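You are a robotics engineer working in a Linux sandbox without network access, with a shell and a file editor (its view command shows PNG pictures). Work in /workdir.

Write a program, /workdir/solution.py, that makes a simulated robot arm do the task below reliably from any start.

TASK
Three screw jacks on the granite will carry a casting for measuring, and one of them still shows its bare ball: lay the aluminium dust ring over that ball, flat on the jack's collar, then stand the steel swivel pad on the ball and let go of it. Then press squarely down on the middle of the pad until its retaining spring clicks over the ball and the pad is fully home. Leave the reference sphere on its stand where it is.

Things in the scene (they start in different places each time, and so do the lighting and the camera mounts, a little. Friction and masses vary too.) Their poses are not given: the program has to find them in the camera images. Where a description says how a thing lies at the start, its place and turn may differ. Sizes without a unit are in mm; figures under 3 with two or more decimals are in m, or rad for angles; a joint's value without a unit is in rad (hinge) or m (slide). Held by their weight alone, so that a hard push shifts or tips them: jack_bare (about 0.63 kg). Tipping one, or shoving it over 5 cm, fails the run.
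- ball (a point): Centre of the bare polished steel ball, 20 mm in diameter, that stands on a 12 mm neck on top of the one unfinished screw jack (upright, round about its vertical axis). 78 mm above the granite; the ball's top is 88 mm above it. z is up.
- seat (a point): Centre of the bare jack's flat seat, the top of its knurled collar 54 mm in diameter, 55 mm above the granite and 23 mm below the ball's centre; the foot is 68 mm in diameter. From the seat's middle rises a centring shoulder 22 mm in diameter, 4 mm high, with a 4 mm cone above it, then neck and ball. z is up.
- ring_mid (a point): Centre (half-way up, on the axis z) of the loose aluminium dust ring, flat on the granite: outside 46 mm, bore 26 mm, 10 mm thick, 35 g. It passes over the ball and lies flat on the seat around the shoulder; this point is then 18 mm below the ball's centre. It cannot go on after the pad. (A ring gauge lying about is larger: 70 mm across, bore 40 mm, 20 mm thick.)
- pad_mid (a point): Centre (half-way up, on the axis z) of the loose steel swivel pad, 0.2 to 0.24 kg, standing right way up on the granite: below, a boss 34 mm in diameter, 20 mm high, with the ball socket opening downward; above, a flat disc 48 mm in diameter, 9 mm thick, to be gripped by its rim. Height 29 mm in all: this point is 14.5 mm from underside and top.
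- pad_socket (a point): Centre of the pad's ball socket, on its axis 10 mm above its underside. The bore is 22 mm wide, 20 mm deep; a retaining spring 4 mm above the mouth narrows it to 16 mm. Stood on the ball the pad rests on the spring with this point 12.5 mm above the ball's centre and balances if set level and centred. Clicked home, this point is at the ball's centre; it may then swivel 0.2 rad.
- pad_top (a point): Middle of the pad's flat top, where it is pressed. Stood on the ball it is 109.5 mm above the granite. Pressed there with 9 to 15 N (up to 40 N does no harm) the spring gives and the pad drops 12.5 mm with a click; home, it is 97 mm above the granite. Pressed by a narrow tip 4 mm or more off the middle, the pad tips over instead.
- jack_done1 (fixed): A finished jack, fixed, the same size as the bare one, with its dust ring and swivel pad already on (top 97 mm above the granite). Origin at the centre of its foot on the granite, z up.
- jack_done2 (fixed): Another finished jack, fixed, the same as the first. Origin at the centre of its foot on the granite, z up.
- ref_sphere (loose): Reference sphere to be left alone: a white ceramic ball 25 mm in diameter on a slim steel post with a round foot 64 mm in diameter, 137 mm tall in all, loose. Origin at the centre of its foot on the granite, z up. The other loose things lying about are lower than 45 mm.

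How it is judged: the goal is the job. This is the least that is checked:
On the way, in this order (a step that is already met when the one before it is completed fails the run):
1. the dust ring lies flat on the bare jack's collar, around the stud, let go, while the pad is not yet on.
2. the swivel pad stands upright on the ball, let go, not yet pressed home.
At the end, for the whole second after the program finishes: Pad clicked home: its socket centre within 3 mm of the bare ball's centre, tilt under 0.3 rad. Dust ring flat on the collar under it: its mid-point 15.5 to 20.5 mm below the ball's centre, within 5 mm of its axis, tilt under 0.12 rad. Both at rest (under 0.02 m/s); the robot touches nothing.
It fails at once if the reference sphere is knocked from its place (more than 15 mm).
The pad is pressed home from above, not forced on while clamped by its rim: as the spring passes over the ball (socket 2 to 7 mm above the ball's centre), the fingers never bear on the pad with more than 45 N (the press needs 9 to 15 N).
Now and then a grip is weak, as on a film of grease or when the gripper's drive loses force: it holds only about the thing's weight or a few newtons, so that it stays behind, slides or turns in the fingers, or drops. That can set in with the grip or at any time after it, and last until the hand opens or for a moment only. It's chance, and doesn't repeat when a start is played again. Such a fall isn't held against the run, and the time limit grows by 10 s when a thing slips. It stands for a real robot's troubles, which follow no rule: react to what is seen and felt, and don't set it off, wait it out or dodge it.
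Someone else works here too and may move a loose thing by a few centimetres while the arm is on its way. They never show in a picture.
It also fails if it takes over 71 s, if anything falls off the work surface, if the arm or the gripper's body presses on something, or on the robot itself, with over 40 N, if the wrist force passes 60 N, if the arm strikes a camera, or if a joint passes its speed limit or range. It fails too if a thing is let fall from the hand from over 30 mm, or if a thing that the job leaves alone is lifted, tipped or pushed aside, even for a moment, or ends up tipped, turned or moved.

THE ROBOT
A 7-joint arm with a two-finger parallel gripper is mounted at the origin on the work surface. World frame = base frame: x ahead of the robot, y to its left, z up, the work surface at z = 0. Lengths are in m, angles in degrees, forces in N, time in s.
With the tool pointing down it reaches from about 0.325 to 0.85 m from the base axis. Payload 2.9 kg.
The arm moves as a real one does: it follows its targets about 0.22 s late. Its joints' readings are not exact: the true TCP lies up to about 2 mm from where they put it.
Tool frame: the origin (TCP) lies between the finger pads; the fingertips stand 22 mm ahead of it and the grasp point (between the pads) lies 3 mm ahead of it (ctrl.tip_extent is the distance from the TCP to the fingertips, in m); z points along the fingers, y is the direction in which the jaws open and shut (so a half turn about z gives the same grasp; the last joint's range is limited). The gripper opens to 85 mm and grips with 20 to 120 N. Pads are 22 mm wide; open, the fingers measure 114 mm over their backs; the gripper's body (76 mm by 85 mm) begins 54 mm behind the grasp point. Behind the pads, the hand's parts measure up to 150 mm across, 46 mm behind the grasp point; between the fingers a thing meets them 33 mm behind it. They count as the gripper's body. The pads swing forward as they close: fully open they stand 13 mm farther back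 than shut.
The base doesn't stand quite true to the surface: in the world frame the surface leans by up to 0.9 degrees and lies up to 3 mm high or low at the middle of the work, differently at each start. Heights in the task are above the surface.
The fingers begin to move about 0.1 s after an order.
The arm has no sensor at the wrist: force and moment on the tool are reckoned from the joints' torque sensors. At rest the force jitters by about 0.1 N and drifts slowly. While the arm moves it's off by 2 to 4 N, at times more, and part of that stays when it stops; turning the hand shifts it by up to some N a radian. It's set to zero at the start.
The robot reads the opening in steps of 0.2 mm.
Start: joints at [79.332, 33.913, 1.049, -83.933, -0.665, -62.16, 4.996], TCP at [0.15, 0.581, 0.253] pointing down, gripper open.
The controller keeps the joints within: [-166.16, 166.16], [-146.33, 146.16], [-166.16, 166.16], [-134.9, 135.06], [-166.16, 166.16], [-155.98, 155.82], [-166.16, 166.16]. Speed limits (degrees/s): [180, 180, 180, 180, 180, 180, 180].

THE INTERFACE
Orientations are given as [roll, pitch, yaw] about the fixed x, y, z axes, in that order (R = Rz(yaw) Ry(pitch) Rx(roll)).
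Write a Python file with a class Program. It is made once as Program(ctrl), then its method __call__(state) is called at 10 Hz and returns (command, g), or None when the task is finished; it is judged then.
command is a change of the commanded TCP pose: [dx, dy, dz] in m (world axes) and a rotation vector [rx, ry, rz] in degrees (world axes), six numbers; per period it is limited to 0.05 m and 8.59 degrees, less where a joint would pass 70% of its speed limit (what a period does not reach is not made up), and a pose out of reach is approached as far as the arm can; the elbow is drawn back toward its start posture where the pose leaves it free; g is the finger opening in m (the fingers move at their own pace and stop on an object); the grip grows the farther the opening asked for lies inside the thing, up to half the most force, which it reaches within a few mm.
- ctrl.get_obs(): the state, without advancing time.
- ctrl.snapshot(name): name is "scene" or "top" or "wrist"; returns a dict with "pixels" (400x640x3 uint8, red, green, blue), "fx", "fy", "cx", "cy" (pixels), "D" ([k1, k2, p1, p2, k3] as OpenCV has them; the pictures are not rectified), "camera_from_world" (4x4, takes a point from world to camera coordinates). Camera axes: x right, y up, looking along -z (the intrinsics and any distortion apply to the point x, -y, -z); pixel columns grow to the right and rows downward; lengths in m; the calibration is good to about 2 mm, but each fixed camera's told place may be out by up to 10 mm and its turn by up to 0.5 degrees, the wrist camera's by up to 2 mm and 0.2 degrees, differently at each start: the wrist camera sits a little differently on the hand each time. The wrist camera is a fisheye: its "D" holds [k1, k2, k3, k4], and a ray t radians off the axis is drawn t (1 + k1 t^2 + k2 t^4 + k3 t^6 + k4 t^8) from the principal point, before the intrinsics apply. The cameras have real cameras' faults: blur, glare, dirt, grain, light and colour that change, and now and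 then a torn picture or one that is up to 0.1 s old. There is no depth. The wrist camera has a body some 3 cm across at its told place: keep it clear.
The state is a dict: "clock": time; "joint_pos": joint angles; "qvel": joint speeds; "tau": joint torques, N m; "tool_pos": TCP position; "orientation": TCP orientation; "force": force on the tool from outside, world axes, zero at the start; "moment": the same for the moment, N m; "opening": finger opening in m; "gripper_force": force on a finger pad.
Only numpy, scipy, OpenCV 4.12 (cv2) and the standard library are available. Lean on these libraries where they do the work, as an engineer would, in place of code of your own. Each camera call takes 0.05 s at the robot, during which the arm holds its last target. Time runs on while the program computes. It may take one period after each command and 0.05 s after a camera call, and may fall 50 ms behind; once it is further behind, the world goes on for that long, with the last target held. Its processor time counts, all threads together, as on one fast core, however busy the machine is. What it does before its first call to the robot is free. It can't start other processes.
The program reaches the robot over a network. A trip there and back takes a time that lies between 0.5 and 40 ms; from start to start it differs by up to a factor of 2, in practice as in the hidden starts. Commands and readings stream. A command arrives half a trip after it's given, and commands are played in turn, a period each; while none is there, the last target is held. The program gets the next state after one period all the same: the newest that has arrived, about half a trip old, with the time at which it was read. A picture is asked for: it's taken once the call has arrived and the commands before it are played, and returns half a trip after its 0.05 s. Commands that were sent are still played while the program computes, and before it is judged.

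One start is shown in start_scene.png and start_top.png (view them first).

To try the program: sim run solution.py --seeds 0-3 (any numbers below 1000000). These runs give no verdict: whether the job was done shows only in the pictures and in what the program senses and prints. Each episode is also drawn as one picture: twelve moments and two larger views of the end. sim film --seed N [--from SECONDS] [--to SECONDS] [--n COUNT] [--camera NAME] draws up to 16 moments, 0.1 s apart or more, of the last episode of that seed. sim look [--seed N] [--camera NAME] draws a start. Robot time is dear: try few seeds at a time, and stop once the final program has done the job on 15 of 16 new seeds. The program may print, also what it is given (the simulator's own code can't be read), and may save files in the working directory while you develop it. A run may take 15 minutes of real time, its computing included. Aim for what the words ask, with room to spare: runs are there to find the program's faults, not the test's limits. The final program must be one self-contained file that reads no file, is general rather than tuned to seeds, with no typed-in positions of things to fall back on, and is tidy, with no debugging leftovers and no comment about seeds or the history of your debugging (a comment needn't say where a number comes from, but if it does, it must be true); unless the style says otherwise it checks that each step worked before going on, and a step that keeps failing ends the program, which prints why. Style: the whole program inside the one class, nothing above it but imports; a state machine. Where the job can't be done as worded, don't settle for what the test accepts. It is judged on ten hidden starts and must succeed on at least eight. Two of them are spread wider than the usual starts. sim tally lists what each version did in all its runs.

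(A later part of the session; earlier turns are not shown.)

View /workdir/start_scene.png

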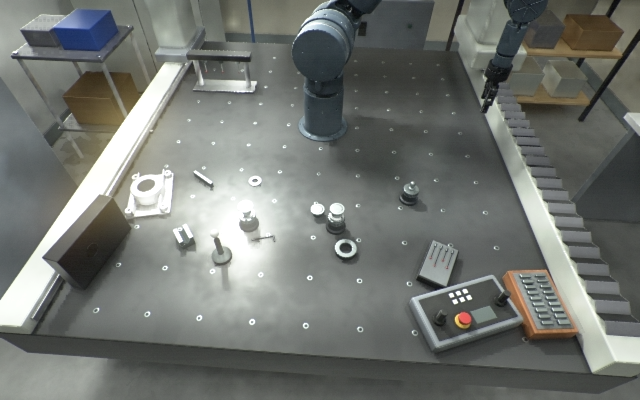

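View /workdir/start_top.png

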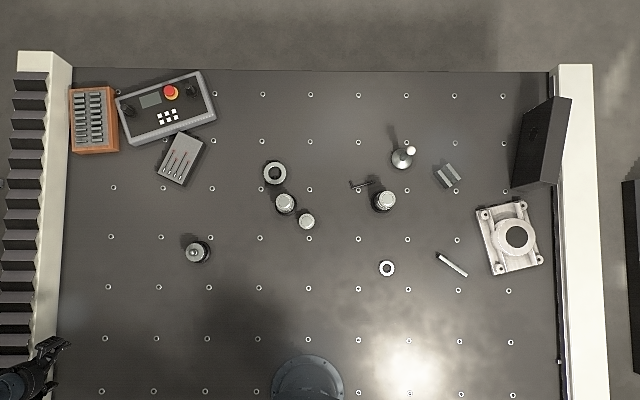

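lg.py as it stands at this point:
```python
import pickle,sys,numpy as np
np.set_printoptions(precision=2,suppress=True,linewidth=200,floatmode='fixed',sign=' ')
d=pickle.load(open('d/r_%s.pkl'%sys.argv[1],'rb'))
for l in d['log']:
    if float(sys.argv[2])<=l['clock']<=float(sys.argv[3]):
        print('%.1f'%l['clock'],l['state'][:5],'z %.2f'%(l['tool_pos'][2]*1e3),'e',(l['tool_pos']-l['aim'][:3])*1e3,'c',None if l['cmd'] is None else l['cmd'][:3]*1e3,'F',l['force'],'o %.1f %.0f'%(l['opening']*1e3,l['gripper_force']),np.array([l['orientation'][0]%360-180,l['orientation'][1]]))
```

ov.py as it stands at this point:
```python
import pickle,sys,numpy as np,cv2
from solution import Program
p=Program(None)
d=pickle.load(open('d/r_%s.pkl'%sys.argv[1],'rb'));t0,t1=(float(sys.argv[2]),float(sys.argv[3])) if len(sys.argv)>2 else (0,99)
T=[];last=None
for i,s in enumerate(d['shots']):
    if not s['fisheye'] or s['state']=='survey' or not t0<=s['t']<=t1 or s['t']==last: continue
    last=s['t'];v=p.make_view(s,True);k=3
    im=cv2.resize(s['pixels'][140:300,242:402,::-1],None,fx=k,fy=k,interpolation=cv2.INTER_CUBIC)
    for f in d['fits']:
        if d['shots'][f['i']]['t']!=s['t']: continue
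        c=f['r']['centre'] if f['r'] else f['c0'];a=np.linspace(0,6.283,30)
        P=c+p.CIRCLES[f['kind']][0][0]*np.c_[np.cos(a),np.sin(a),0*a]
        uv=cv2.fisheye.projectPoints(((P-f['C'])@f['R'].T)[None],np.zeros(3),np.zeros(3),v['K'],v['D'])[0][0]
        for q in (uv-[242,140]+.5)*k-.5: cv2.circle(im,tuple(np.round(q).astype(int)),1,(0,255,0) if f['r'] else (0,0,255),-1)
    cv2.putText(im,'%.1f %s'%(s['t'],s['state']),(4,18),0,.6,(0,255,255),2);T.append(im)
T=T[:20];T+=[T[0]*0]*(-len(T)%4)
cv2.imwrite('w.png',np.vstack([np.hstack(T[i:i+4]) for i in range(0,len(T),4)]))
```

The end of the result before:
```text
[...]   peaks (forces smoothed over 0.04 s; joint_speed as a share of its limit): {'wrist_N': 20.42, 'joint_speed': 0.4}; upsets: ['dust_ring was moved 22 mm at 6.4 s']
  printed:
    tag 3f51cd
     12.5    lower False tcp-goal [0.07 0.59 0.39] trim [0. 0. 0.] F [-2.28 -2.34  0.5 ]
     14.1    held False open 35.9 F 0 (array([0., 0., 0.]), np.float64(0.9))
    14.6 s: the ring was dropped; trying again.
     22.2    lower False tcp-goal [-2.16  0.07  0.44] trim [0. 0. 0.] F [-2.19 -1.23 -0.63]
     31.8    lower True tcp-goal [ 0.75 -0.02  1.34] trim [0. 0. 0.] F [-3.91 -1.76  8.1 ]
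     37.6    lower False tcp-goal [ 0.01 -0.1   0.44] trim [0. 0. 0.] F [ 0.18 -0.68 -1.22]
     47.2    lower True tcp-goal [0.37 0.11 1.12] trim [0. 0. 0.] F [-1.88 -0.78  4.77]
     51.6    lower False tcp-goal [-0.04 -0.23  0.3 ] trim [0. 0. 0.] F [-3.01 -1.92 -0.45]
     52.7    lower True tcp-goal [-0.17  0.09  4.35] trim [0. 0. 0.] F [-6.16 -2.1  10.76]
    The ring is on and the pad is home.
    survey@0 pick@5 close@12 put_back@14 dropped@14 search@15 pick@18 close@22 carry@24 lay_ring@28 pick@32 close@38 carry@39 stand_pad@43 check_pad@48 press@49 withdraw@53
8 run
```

```bash
cd /workdir; awk '/^seed 2:/,/back_off/' out.txt | head -30; awk '/^seed 5:/,/^seed 6/' out.txt;awk '/^seed 9:/,/lay_ring ring/' out.txt; python3 lg.py cbdfe0 10 11.6; python3 lg.py 3f51cd 12.4 14.5;python3 lg.py f9c877 33.8 35.6; python3 ov.py be1bab 0 22
```

View /workdir/w.png

```text
seed 2: ran (46.91 s, 0.69 s of it while the program computed)
  peaks (forces smoothed over 0.04 s; joint_speed as a share of its limit): {'wrist_N': 14.59, 'joint_speed': 0.37}; upsets: ['dust_ring was moved 19 mm at 6.5 s']
  printed:
    tag be1bab
      0.0 == survey ring yaw 76
      4.9 == pick ring yaw 0
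      4.9    mount [0.01 0.04 0.08] [-0.   -0.02  0.04] plane 0.23241216193279562 [ 0.01 -0.03]
      7.4    see ring cover 0.63 bloom -0.27 at [613.95 -86.23  10.26] moved [17.95 -8.23 -0.02]
      9.7    see ring cover 0.52 bloom -0.19 at [614.44 -86.12   9.98] moved [ 0.49  0.11 -0.28]
     11.3    lower False tcp-goal [ 0.01 -0.06  0.48] trim [0. 0. 0.] F [-1.76 -1.17  1.91]
     11.3    see ring cover 0.48 bloom -0.06 at [614.32 -85.8    9.28] moved [-0.13  0.32 -0.7 ]
     11.3 == close ring yaw -18
     11.9    see ring cover 0.47 bloom -0.08 at [615.49 -85.21   9.26] moved [ 1.18  0.59 -0.02]
     12.9    held True open 44.0 F 18 (array([-0.03,  0.1 ,  0.  ]), np.float64(0.7))
     12.9 == carry ring yaw -18
     15.6    see jack cover 0.79 bloom -1.21 at [ 452.54 -357.33   54.18] moved [-0.4  -0.86 -0.  ]
     15.6    held True open 44.0 F 19 (array([-0.12,  0.08,  0.  ]), np.float64(0.72))
     17.4    see jack cover 0.74 bloom -1.25 at [ 452.04 -357.2    50.97] moved [-0.5   0.13 -3.21]
     17.4    held True open 44.0 F 19 (array([-0.18,  0.26,  0.  ]), np.float64(0.75))
     17.4 == lay_ring ring yaw -28
     21.0    lower False tcp-goal [ 0.22 -0.01  0.39] trim [0. 0. 0.] F [-1.95 -0.68  1.82]
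    21.0 s: the ring did not come down on the seat; trying again.
     21.0 == back_off ring yaw -28
seed 5: ran (43.17 s, 0.66 s of it while the program computed)
  peaks (forces smoothed over 0.04 s; joint_speed as a share of its limit): {'wrist_N': 25.3, 'joint_speed': 0.39}
  printed:
    tag f9c877
      0.0 == survey ring yaw 76
      4.9 == pick ring yaw 0
      4.9    mount [-0.05  0.27 -0.34] [-0.01 -0.02  0.04] plane -1.2464778459093133 [0.1  0.18]
      7.5    see ring cover 0.67 bloom -0.35 at [445.95  25.09   8.66] moved [-0.05 -0.91 -0.  ]
      9.0    see ring cover 0.83 bloom -0.51 at [446.15  25.19   8.54] moved [ 0.2   0.1  -0.12]
     10.6    lower False tcp-goal [-0.   -0.04  0.48] trim [0. 0. 0.] F [ 4.07 -2.11  0.31]
     10.6    see ring cover 0.81 bloom -0.41 at [446.12  25.32   8.21] moved [-0.04  0.13 -0.33]
     10.6 == close ring yaw -27
     11.2    see ring cover 0.71 bloom -0.52 at [447.45  26.45   8.2 ] moved [ 1.34  1.13 -0.01]
     12.2    held True open 42.7 F 61 (array([0.1 , 0.07, 0.  ]), np.float64(0.74))
     12.2 == carry ring yaw -27
     14.9    see jack cover 0.92 bloom -0.68 at [495.66 269.4   54.14] moved [-0.35  0.65 -0.  ]
     14.9    held True open 42.7 F 61 (array([-0.08, -0.84,  0.  ]), np.float64(0.6))
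     16.8    see jack cover 0.65 bloom -0.58 at [495.76 269.44  54.71] moved [0.11 0.04 0.58]
     16.8    held True open 42.7 F 61 (array([-0.28, -0.72,  0.  ]), np.float64(0.6))
     16.8 == lay_ring ring yaw 18
     19.8    lower True tcp-goal [-0.26 -0.29  5.47] trim [0. 0. 0.] F [ 2.1  -1.32 13.85]
     20.2 == pick pad yaw 18
     20.2    mount [ 1.27  0.29 -0.37] [ 0.   -0.03  0.03] plane -1.3428168089655528 [0.14 0.41]
     23.5    see pad cover 0.88 bloom -0.46 at [540.98  25.87  27.89] moved [-1.76 -1.09 -0.  ]
     25.2    see pad cover 0.97 bloom -0.27 at [541.13  26.17  28.1 ] moved [0.14 0.3  0.21]
     26.8    lower False tcp-goal [ 0.02 -0.09  0.46] trim [0. 0. 0.] F [ 2.95 -2.77  1.5 ]
     26.8    see pad cover 0.85 bloom -0.36 at [541.2   26.25  27.98] moved [ 0.08  0.08 -0.12]
     26.8 == close pad yaw -57
     27.4    see pad cover 0.90 bloom -0.46 at [541.24  25.91  27.98] moved [ 0.04 -0.33 -0.01]
     28.4    held True open 45.8 F 62 (array([ 0.06, -0.25,  0.  ]), np.float64(0.75))
     28.4 == carry pad yaw -57
     31.1    see jack cover 0.42 bloom -0.26 at [494.53 269.08  55.56] moved [-1.47 -0.62 -0.32]
     31.1    held True open 45.8 F 62 (array([ 0.09, -0.1 ,  0.  ]), np.float64(0.9))
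     33.1    see jack cover 0.26 bloom -0.25 at [492.29 271.73  55.64] moved [-2.24  2.66  0.09]
     33.1    held True open 45.8 F 62 (array([ 0.1 , -0.28,  0.  ]), np.float64(0.97))
     33.1 == stand_pad pad yaw -11
     35.1    lower True tcp-goal [ 0.27 -0.51  4.49] trim [0. 0. 0.] F [ 4.78 -2.99  4.5 ]
     35.6 == check_pad pad yaw -11
     35.6    mount [ 1.14  1.12 -0.11] [-0.02 -0.05  0.01] plane -1.4281582462385416 [0.16 0.39]
     36.6 == press pad yaw -11
     39.6    lower False tcp-goal [ 0.16 -0.41  0.44] trim [0. 0. 0.] F [ 3.26 -1.87  1.02]
     40.5    lower True tcp-goal [0.34 0.24 5.16] trim [0. 0. 0.] F [ 1.12 -2.64 10.25]
    The ring is on and the pad is home.
     41.2 == withdraw pad yaw -11
    survey@0 pick@5 close@11 carry@12 lay_ring@17 pick@20 close@27 carry@28 stand_pad@33 check_pad@36 press@37 withdraw@41
seed 6: ran (45.94 s, 0.62 s of it while the program computed)
seed 9: ran (55.43 s, 0.66 s of it while the program computed)
  peaks (forces smoothed over 0.04 s; joint_speed as a share of its limit): {'wrist_N': 20.42, 'joint_speed': 0.4}; upsets: ['dust_ring was moved 22 mm at 6.4 s']
  printed:
    tag 3f51cd
      0.0 == survey ring yaw 76
      4.9 == pick ring yaw 0
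      4.9    mount [ 0.07  0.22 -0.4 ] [-0.   -0.02  0.06] plane -1.3242154657210712 [-0.01 -0.14]
      7.3    see ring cover 0.78 bloom -0.28 at [443.82 -57.18   8.84] moved [-20.18 -11.18   0.04]
     10.8    see ring cover 0.99 bloom -0.41 at [442.99 -57.29   8.81] moved [-0.83 -0.11 -0.04]
     12.5    lower False tcp-goal [0.07 0.59 0.39] trim [0. 0. 0.] F [-2.28 -2.34  0.5 ]
     12.5    see ring cover 0.99 bloom -0.37 at [443.14 -57.21   9.46] moved [0.15 0.08 0.65]
     12.5 == close ring yaw 23
     13.1    see ring cover 0.90 bloom -0.42 at [443.42 -57.02   9.45] moved [ 0.28  0.19 -0.02]
     14.1    held False open 35.9 F 0 (array([0., 0., 0.]), np.float64(0.9))
     14.1 == put_back ring yaw 23
     14.1 == dropped ring yaw 23
    14.6 s: the ring was dropped; trying again.
     14.6 == search ring yaw 23
     17.8 == pick ring yaw 0
     17.8    mount [ 0.7   0.43 -0.22] [-0.02 -0.02  0.05] plane -0.9887629715541136 [-0.06 -0.22]
     19.2    see ring cover 0.84 bloom -0.43 at [440.76 -58.29   9.34] moved [-1.24 -0.29  0.  ]
     20.7    see ring cover 0.97 bloom -0.41 at [440.68 -58.19   9.72] moved [-0.08  0.1   0.38]
     22.2    lower False tcp-goal [-2.16  0.07  0.44] trim [0. 0. 0.] F [-2.19 -1.23 -0.63]
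     22.2    see ring cover 0.99 bloom -0.41 at [440.71 -58.16   9.96] moved [0.03 0.03 0.24]
     22.2 == close ring yaw 23
     22.8    see ring cover 0.89 bloom -0.37 at [441.4  -58.02   9.91] moved [ 0.69  0.14 -0.05]
     23.8    held True open 42.7 F 61 (array([-0.03,  0.08,  0.  ]), np.float64(0.87))
     23.8 == carry ring yaw 23
     26.7    see jack cover 0.92 bloom -0.75 at [501.45 249.65  53.14] moved [ 0.79  0.87 -0.  ]
     26.7    held True open 44.5 F 6 (array([-0.18, -0.02,  0.  ]), np.float64(0.55))
     28.4    see jack cover 0.79 bloom -0.65 at [501.5  249.54  53.13] moved [ 0.05 -0.11 -0.01]
     28.4    held True open 44.5 F 6 (array([-0.22, -0.09,  0.  ]), np.float64(0.62))
     28.4 == lay_ring ring yaw 26
10.0 pick z 24.48 e [-0.63 -0.11  3.06] c [ 0.00  0.00 -0.16] F [ 0.78  4.64 -0.16] o 64.0 0 [ 0.05  0.11]
10.1 pick z 23.12 e [-0.85 -0.08  1.70] c [ 0.00  0.00  0.00] F [ 0.92  4.10  1.42] o 64.0 0 [ 0.06  0.13]
10.2 pick z 22.01 e [-1.15 -0.03  0.59] c [ 0.00  0.00  0.00] F [ 1.11  4.57  0.51] o 64.0 0 [ 0.08  0.16]
10.3 close z 21.48 e [-1.31  0.06  0.06] c [ 0.00  0.00  0.00] F [ 0.29  3.63  1.59] o 64.0 0 [ 0.10  0.18]
10.6 close z 21.23 e [-1.41  0.23 -0.19] c [ 0.00  0.00  0.00] F [ 0.21  3.87  2.00] o 64.0 0 [ 0.12  0.17]
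10.7 close z 21.73 e [-1.02 -1.09  0.31] c [ 0.00  0.00  0.00] F [-0.21 -7.03 13.86] o 52.1 6 [-0.00  0.15]
10.8 close z 23.19 e [ 0.03 -2.73  1.77] c [ 0.00  0.00  0.00] F [ -1.62 -10.97  35.40] o 43.5 67 [-0.13  0.02]
10.9 close z 23.17 e [ 0.04 -2.75  0.75] c [ 0.00  0.00  1.00] F [-2.30 -9.83 41.01] o 43.5 69 [-0.11  0.02]
11.0 close z 23.18 e [ 0.04 -2.75 -0.74] c [ 0.00  0.00  1.50] F [-1.13 -8.54 39.16] o 43.5 68 [-0.12  0.02]
11.1 close z 23.18 e [ 0.03 -2.77 -2.74] c [ 0.00  0.00  2.00] F [-0.60 -6.12 37.52] o 43.5 68 [-0.13  0.02]
11.2 close z 23.19 e [ 0.06 -2.79 -5.65] c [ 0.00  0.00  2.92] F [-2.88 -5.03 36.32] o 43.5 67 [-0.12  0.04]
11.3 close z 23.19 e [  0.06  -2.81 -11.48] c [ 0.00  0.00  5.83] F [-2.64 -3.27 35.52] o 43.5 67 [-0.12  0.03]
11.4 close z 23.20 e [  0.05  -2.83 -17.30] c [ 0.00  0.00  5.83] F [-2.13 -1.77 34.25] o 43.5 66 [-0.11  0.01]
11.5 close z 23.42 e [ -0.17  -2.19 -20.00] c [ 0.00  0.00  2.92] F [ 2.23  1.54  2.60] o 43.2 61 [-0.04 -0.01]
12.5 close z 21.22 e [ 0.07  0.59  0.39] c [ 0.00  0.00  0.00] F [-2.28 -2.34  0.50] o 64.0 0 [-0.10  0.08]
12.7 close z 20.91 e [ 0.46  1.00  0.08] c [ 0.00  0.00  0.00] F [-1.51 -3.08  0.37] o 64.0 0 [-0.06  0.03]
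12.8 close z 20.76 e [ 0.65  1.10 -0.07] c [ 0.00  0.00  0.00] F [-2.98 -3.06 -0.14] o 52.1 0 [-0.05  0.01]
12.9 close z 21.17 e [ 1.54  0.99  0.34] c [ 0.00  0.00  0.00] F [-0.97 -3.46  0.96] o 42.8 61 [-0.09 -0.09]
13.0 close z 21.04 e [ 1.47  0.84 -0.79] c [ 0.00  0.00  1.00] F [-3.28 -1.08 11.23] o 42.8 62 [-0.08 -0.07]
13.2 close z 21.07 e [ 1.37 -0.26 -2.26] c [ 0.00  0.00  1.50] F [-2.17 -2.64 -1.01] o 44.5 6 [-0.14 -0.08]
13.3 close z 20.94 e [ 0.85 -1.47 -4.39] c [ 0.00  0.00  2.00] F [-2.06 -3.86 -3.11] o 44.7 2 [-0.19 -0.01]
13.4 close z 21.37 e [ 1.02 -1.78 -6.88] c [ 0.00  0.00  2.92] F [-3.84 -3.00 -2.18] o 44.7 2 [-0.28 -0.03]
13.5 close z 21.64 e [  1.26  -1.34 -12.44] c [ 0.00  0.00  5.83] F [-2.65 -2.69 -2.50] o 44.7 2 [-0.33 -0.04]
13.6 close z 22.02 e [ -1.25  -0.71 -17.90] c [ 0.00  0.00  5.83] F [-2.78 -2.40 -3.23] o 44.7 1 [-0.15  0.36]
13.7 close z 25.03 e [ -2.57  -0.39 -17.80] c [ 0.00  0.00  2.92] F [-1.86 -1.62 -3.91] o 44.7 1 [-0.05  0.54]
13.8 close z 31.64 e [ -1.31  -0.26 -11.19] c [ 0.00  0.00  0.00] F [-2.15 -2.07 -3.22] o 43.0 0 [-0.12  0.36]
13.9 close z 38.24 e [ 0.33 -0.21 -4.59] c [ 0.00  0.00  0.00] F [-1.46 -2.00 -2.21] o 35.9 0 [-0.22  0.11]
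14.0 close z 41.89 e [ 0.99 -0.13 -0.94] c [ 0.00  0.00  0.00] F [-1.95 -3.04 -1.84] o 35.9 0 [-0.26  0.00]
14.1 dropp z 42.73 e [ 0.00  0.00  0.00] c [ 0.59 -0.13 -0.10] F [-1.59 -2.90 -2.46] o 35.9 0 [-0.24  0.07]
14.2 dropp z 42.74 e [-0.53  0.18  0.01] c [ 0.00  0.00  0.00] F [-1.42 -2.23 -2.05] o 35.9 0 [-0.18  0.12]
14.3 dropp z 42.96 e [-0.31  0.05  0.22] c [ 0.00  0.00  0.00] F [-1.41 -1.83 -2.36] o 48.0 0 [-0.18  0.12]
14.4 dropp z 43.17 e [ 0.11 -0.03  0.44] c [ 0.00  0.00  0.00] F [-0.53 -2.12 -3.42] o 62.6 0 [-0.19  0.10]
14.5 dropp z 43.28 e [ 0.25 -0.04  0.55] c [ 0.00  0.00  0.00] F [-0.38 -3.31 -3.06] o 64.0 0 [-0.20  0.09]
33.8 stand z 123.81 e [ 0.52  0.12  2.54] c [ 0.00  0.00 -1.00] F [ 5.32 -3.30 -1.03] o 45.8 62 [ 0.43 -0.10]
33.9 stand z 122.98 e [ 0.35  0.04  2.71] c [ 0.00  0.00 -1.00] F [ 5.59 -2.18 -0.83] o 45.8 62 [ 0.42 -0.09]
34.0 stand z 122.42 e [ 0.25 -0.02  3.15] c [ 0.00  0.00 -1.00] F [ 5.08 -1.74  0.37] o 45.8 62 [ 0.42 -0.08]
34.1 stand z 121.66 e [ 0.21 -0.03  3.39] c [ 0.00  0.00 -1.00] F [ 4.95 -0.30 -0.43] o 45.8 62 [ 0.42 -0.09]
34.2 stand z 120.68 e [ 0.12 -0.06  3.41] c [ 0.00  0.00 -1.00] F [ 5.62 -2.08  0.58] o 45.8 62 [ 0.41 -0.08]
34.3 stand z 119.63 e [ 0.05 -0.09  3.36] c [ 0.00  0.00 -1.00] F [ 4.53 -1.46 -0.70] o 45.8 62 [ 0.41 -0.07]
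34.4 stand z 118.61 e [ 0.02 -0.10  3.34] c [ 0.00  0.00 -1.00] F [ 4.13 -2.19 -1.65] o 45.8 62 [ 0.40 -0.07]
34.5 stand z 117.62 e [-0.00 -0.11  3.12] c [ 0.00  0.00 -0.78] F [ 4.41 -2.33 -1.55] o 45.8 62 [ 0.40 -0.07]
34.6 stand z 116.63 e [-0.01 -0.11  2.60] c [ 0.00  0.00 -0.47] F [ 3.61 -2.07 -1.18] o 45.8 62 [ 0.40 -0.07]
34.7 stand z 115.71 e [-0.00 -0.17  2.08] c [ 0.00  0.00 -0.40] F [ 3.08 -1.66 -1.11] o 45.8 62 [ 0.40 -0.07]
34.8 stand z 115.05 e [ 0.12 -0.35  1.82] c [ 0.00  0.00 -0.40] F [ 3.93 -2.12  0.46] o 45.8 62 [ 0.39 -0.08]
34.9 stand z 114.61 e [ 0.22 -0.42  1.78] c [ 0.00  0.00 -0.40] F [ 4.41 -2.54  2.29] o 45.8 62 [ 0.40 -0.10]
35.0 stand z 114.23 e [ 0.27 -0.46  1.80] c [ 0.00  0.00 -0.40] F [ 4.83 -2.61  3.18] o 45.8 62 [ 0.40 -0.11]
35.1 stand z 113.82 e [ 0.27 -0.51 -0.20] c [ 0.00  0.00  1.59] F [ 4.78 -2.99  4.50] o 45.8 62 [ 0.40 -0.12]
35.2 stand z 113.45 e [ 0.25 -0.61 -0.57] c [ 0.00  0.00  0.00] F [ 5.34 -3.93  4.96] o 45.8 62 [ 0.39 -0.11]
35.3 stand z 112.94 e [-0.31  0.39 -1.08] c [ 0.00  0.00  0.00] F [ 3.62 -1.52 -0.09] o 57.6 0 [ 0.44 -0.03]
35.4 stand z 113.39 e [ 0.03  0.95 -0.63] c [ 0.00  0.00  0.00] F [ 3.71 -2.05  1.08] o 71.9 0 [ 0.49 -0.08]
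35.5 stand z 113.58 e [ 0.33  0.42 -0.43] c [ 0.00  0.00  0.00] F [ 3.60 -1.43  1.55] o 77.9 0 [ 0.47 -0.12]
35.6 check z 113.76 e [ 0.57  0.27 -1.26] c [ 0.00  0.00  1.00] F [ 3.46 -1.54  1.25] o 77.9 0 [ 0.48 -0.14]
```

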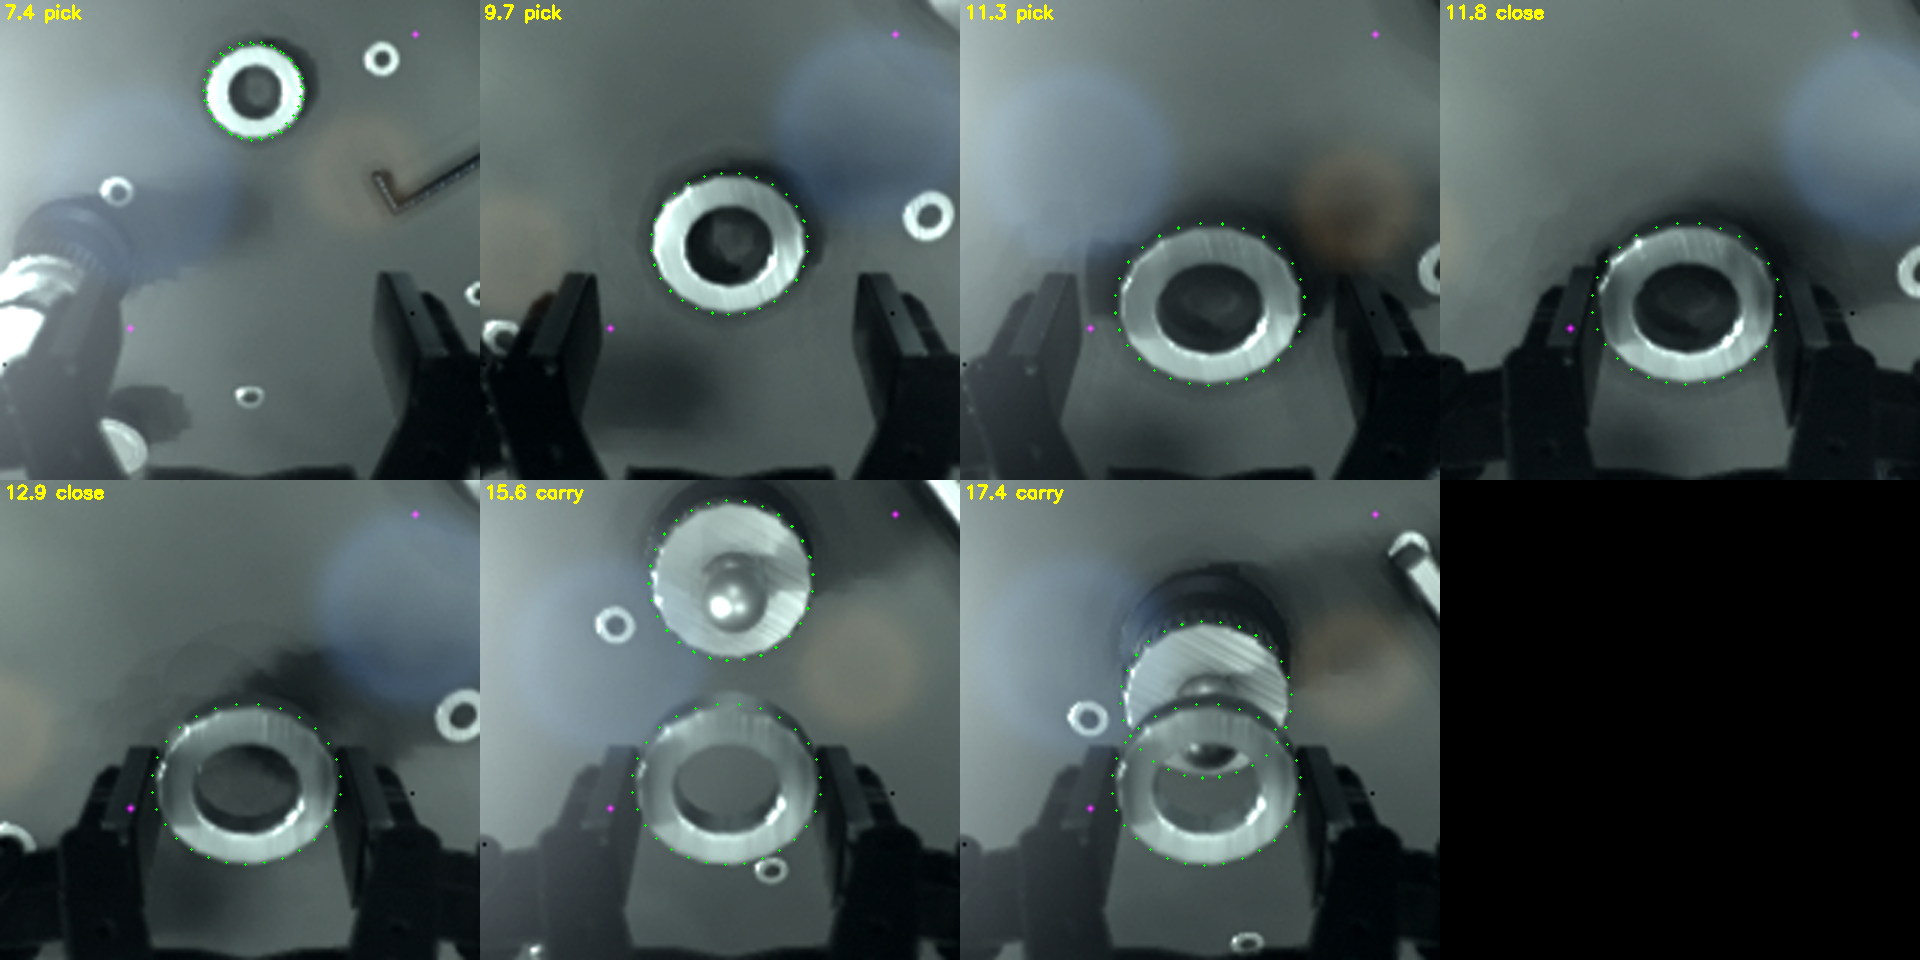

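```bash
cd /workdir; python3 lg.py be1bab 11.3 12.3; python3 lg.py be1bab 19.2 21.2; awk '/^seed 4:/,/lay_ring ring/' out.txt; python3 ov.py cbdfe0 10 12; cp w.png w2.png; python3 ov.py f9c877 14 17;cp w.png w3.png; python3 ov.py f9c877 30 38; python3 -c "
import cv2,numpy as np;cv2.imwrite('w.png',np.vstack([cv2.imread(f) for f in ('w2.png','w3.png','w.png')]))"
```

View /workdir/w.png

```text
11.5 close z 22.30 e [ 0.07 -0.07  0.30] c [ 0.00  0.00  0.00] F [-2.07 -2.18  1.41] o 64.0 0 [ 0.01  0.01]
11.6 close z 22.22 e [ 0.14 -0.01  0.22] c [ 0.00  0.00  0.00] F [-2.38 -1.51  0.92] o 52.1 0 [ 0.04  0.01]
11.7 close z 23.15 e [ 1.04 -0.27  1.15] c [ 0.00  0.00  0.00] F [-1.58 -2.78  2.13] o 42.3 61 [ 0.07 -0.10]
11.8 close z 22.92 e [ 0.99 -0.28 -0.08] c [ 0.00  0.00  1.00] F [-1.57 -0.35 15.06] o 42.3 62 [ 0.07 -0.07]
12.0 close z 21.76 e [ 0.13 -0.12 -2.74] c [ 0.00  0.00  1.50] F [-1.51 -1.83  1.12] o 43.9 23 [ 0.08  0.05]
12.1 close z 21.94 e [ 0.40  0.01 -4.56] c [ 0.00  0.00  2.00] F [-0.54 -3.00 -0.72] o 44.0 19 [ 0.11  0.03]
12.2 close z 21.83 e [ 0.39  0.10 -7.59] c [ 0.00  0.00  2.92] F [-1.24 -1.41 -1.29] o 44.0 19 [ 0.12  0.04]
12.3 close z 21.83 e [  0.40  -0.22 -13.42] c [ 0.00  0.00  5.83] F [-0.48 -2.19 -0.36] o 44.0 19 [ 0.06  0.03]
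19.2 lay_r z 80.66 e [ 0.01 -0.10  2.46] c [ 0.00  0.00 -0.50] F [-2.51 -0.14 -0.69] o 44.0 19 [ 0.42  0.16]
19.3 lay_r z 79.89 e [ 0.09 -0.14  2.19] c [ 0.00  0.00 -0.50] F [-1.87 -0.13  0.28] o 44.0 19 [ 0.42  0.14]
19.4 lay_r z 79.31 e [ 0.15 -0.16  2.11] c [ 0.00  0.00 -0.50] F [-1.64 -1.37 -0.11] o 44.0 19 [ 0.42  0.13]
19.5 lay_r z 78.75 e [ 0.16 -0.14  2.05] c [ 0.00  0.00 -0.50] F [-1.12 -0.50 -0.57] o 44.0 19 [ 0.43  0.12]
19.6 lay_r z 78.17 e [ 0.14 -0.11  1.97] c [ 0.00  0.00 -0.50] F [-2.97 -0.65  0.26] o 44.0 19 [ 0.43  0.13]
19.7 lay_r z 77.61 e [ 0.12 -0.08  1.91] c [ 0.00  0.00 -0.50] F [-2.99 -1.36  0.10] o 44.0 19 [ 0.43  0.13]
19.8 lay_r z 77.08 e [ 0.11 -0.06  1.88] c [ 0.00  0.00 -0.50] F [-2.25 -0.89 -0.04] o 44.0 19 [ 0.43  0.14]
19.9 lay_r z 76.56 e [ 0.11 -0.04  1.86] c [ 0.00  0.00 -0.50] F [-2.05 -0.72 -0.88] o 44.0 19 [ 0.44  0.14]
20.0 lay_r z 76.05 e [ 0.11 -0.03  1.85] c [ 0.00  0.00 -0.50] F [-1.57 -0.46 -1.63] o 44.0 19 [ 0.44  0.14]
20.1 lay_r z 75.54 e [ 0.11 -0.02  1.85] c [ 0.00  0.00 -0.50] F [-2.94 -1.17 -1.48] o 44.0 19 [ 0.44  0.14]
20.2 lay_r z 75.04 e [ 0.11 -0.01  1.84] c [ 0.00  0.00 -0.50] F [-3.31 -1.15 -1.65] o 44.0 19 [ 0.44  0.14]
20.3 lay_r z 74.53 e [ 0.11 -0.00  1.84] c [ 0.00  0.00 -0.50] F [-3.08 -1.26 -1.38] o 44.0 19 [ 0.44  0.14]
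20.4 lay_r z 74.03 e [ 0.12  0.01  1.83] c [ 0.00  0.00 -0.50] F [-2.46 -1.32 -1.52] o 44.0 19 [ 0.44  0.14]
20.5 lay_r z 73.53 e [ 0.12  0.01  1.83] c [ 0.00  0.00 -0.50] F [-1.97 -1.24 -0.93] o 44.0 19 [ 0.45  0.14]
20.6 lay_r z 73.16 e [ 0.24 -0.03  1.96] c [ 0.00  0.00 -0.50] F [-1.87 -1.26  0.64] o 44.0 19 [ 0.44  0.12]
20.7 lay_r z 72.74 e [ 0.29 -0.05  1.60] c [ 0.00  0.00 -0.06] F [-1.66 -1.22  1.31] o 44.0 19 [ 0.44  0.12]
20.8 lay_r z 72.20 e [ 0.30 -0.05  1.06] c [ 0.00  0.00  0.00] F [-2.00 -1.44  1.48] o 44.0 20 [ 0.45  0.11]
20.9 lay_r z 71.74 e [ 0.25 -0.02  0.60] c [ 0.00  0.00  0.00] F [-2.22 -1.60  1.88] o 44.0 21 [ 0.45  0.12]
21.0 back_ z 71.53 e [ 0.22 -0.01 -0.61] c [ 0.00  0.00  1.00] F [-1.95 -0.68  1.82] o 44.0 21 [ 0.45  0.13]
21.1 back_ z 71.48 e [ 0.21  0.00 -2.16] c [ 0.00  0.00  1.50] F [-1.63 -0.14  1.37] o 44.0 21 [ 0.45  0.13]
21.2 back_ z 71.48 e [ 0.21  0.00 -4.16] c [ 0.00  0.00  2.00] F [-1.88 -0.44  0.72] o 44.2 20 [ 0.45  0.13]
seed 4: ran (43.49 s, 0.66 s of it while the program computed)
  peaks (forces smoothed over 0.04 s; joint_speed as a share of its limit): {'wrist_N': 42.58, 'joint_speed': 0.27}
  printed:
    tag cbdfe0
      0.0 == survey ring yaw 76
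      4.9 == pick ring yaw 0
      4.9    mount [ 0.12  0.17 -0.09] [-0.   -0.03  0.06] plane -0.3816070914768945 [-0.08 -0.03]
      7.2    see ring cover 0.92 bloom 0.42 at [511.56 -38.76   9.69] moved [-0.44 -0.76  0.  ]
      8.7    see ring cover 0.99 bloom 0.16 at [511.5 -38.6   9.4] moved [-0.07  0.15 -0.29]
     10.3    lower False tcp-goal [-1.31  0.06  0.06] trim [0. 0. 0.] F [0.29 3.63 1.59]
     10.3    see ring cover 0.98 bloom 0.09 at [511.48 -38.53   9.4 ] moved [-0.02  0.07  0.  ]
     10.3 == close ring yaw 16
     10.9    see ring cover 0.87 bloom 0.00 at [512.19 -40.1    9.39] moved [ 0.72 -1.57 -0.01]
     11.9    held True open 43.2 F 61 (array([-0.02,  0.14,  0.  ]), np.float64(0.78))
     11.9 == carry ring yaw 16
     14.5    see jack cover 0.96 bloom -0.12 at [ 499.09 -273.69   54.41] moved [-0.15 -0.21 -0.  ]
     14.5    held True open 43.2 F 61 (array([-0.06, -0.16,  0.  ]), np.float64(0.88))
     16.3    see jack cover 0.81 bloom -0.22 at [ 499.14 -273.64   55.2 ] moved [0.05 0.05 0.79]
     16.3    held True open 43.2 F 61 (array([-0.03, -0.26,  0.  ]), np.float64(0.69))
     16.3 == lay_ring ring yaw -29
```

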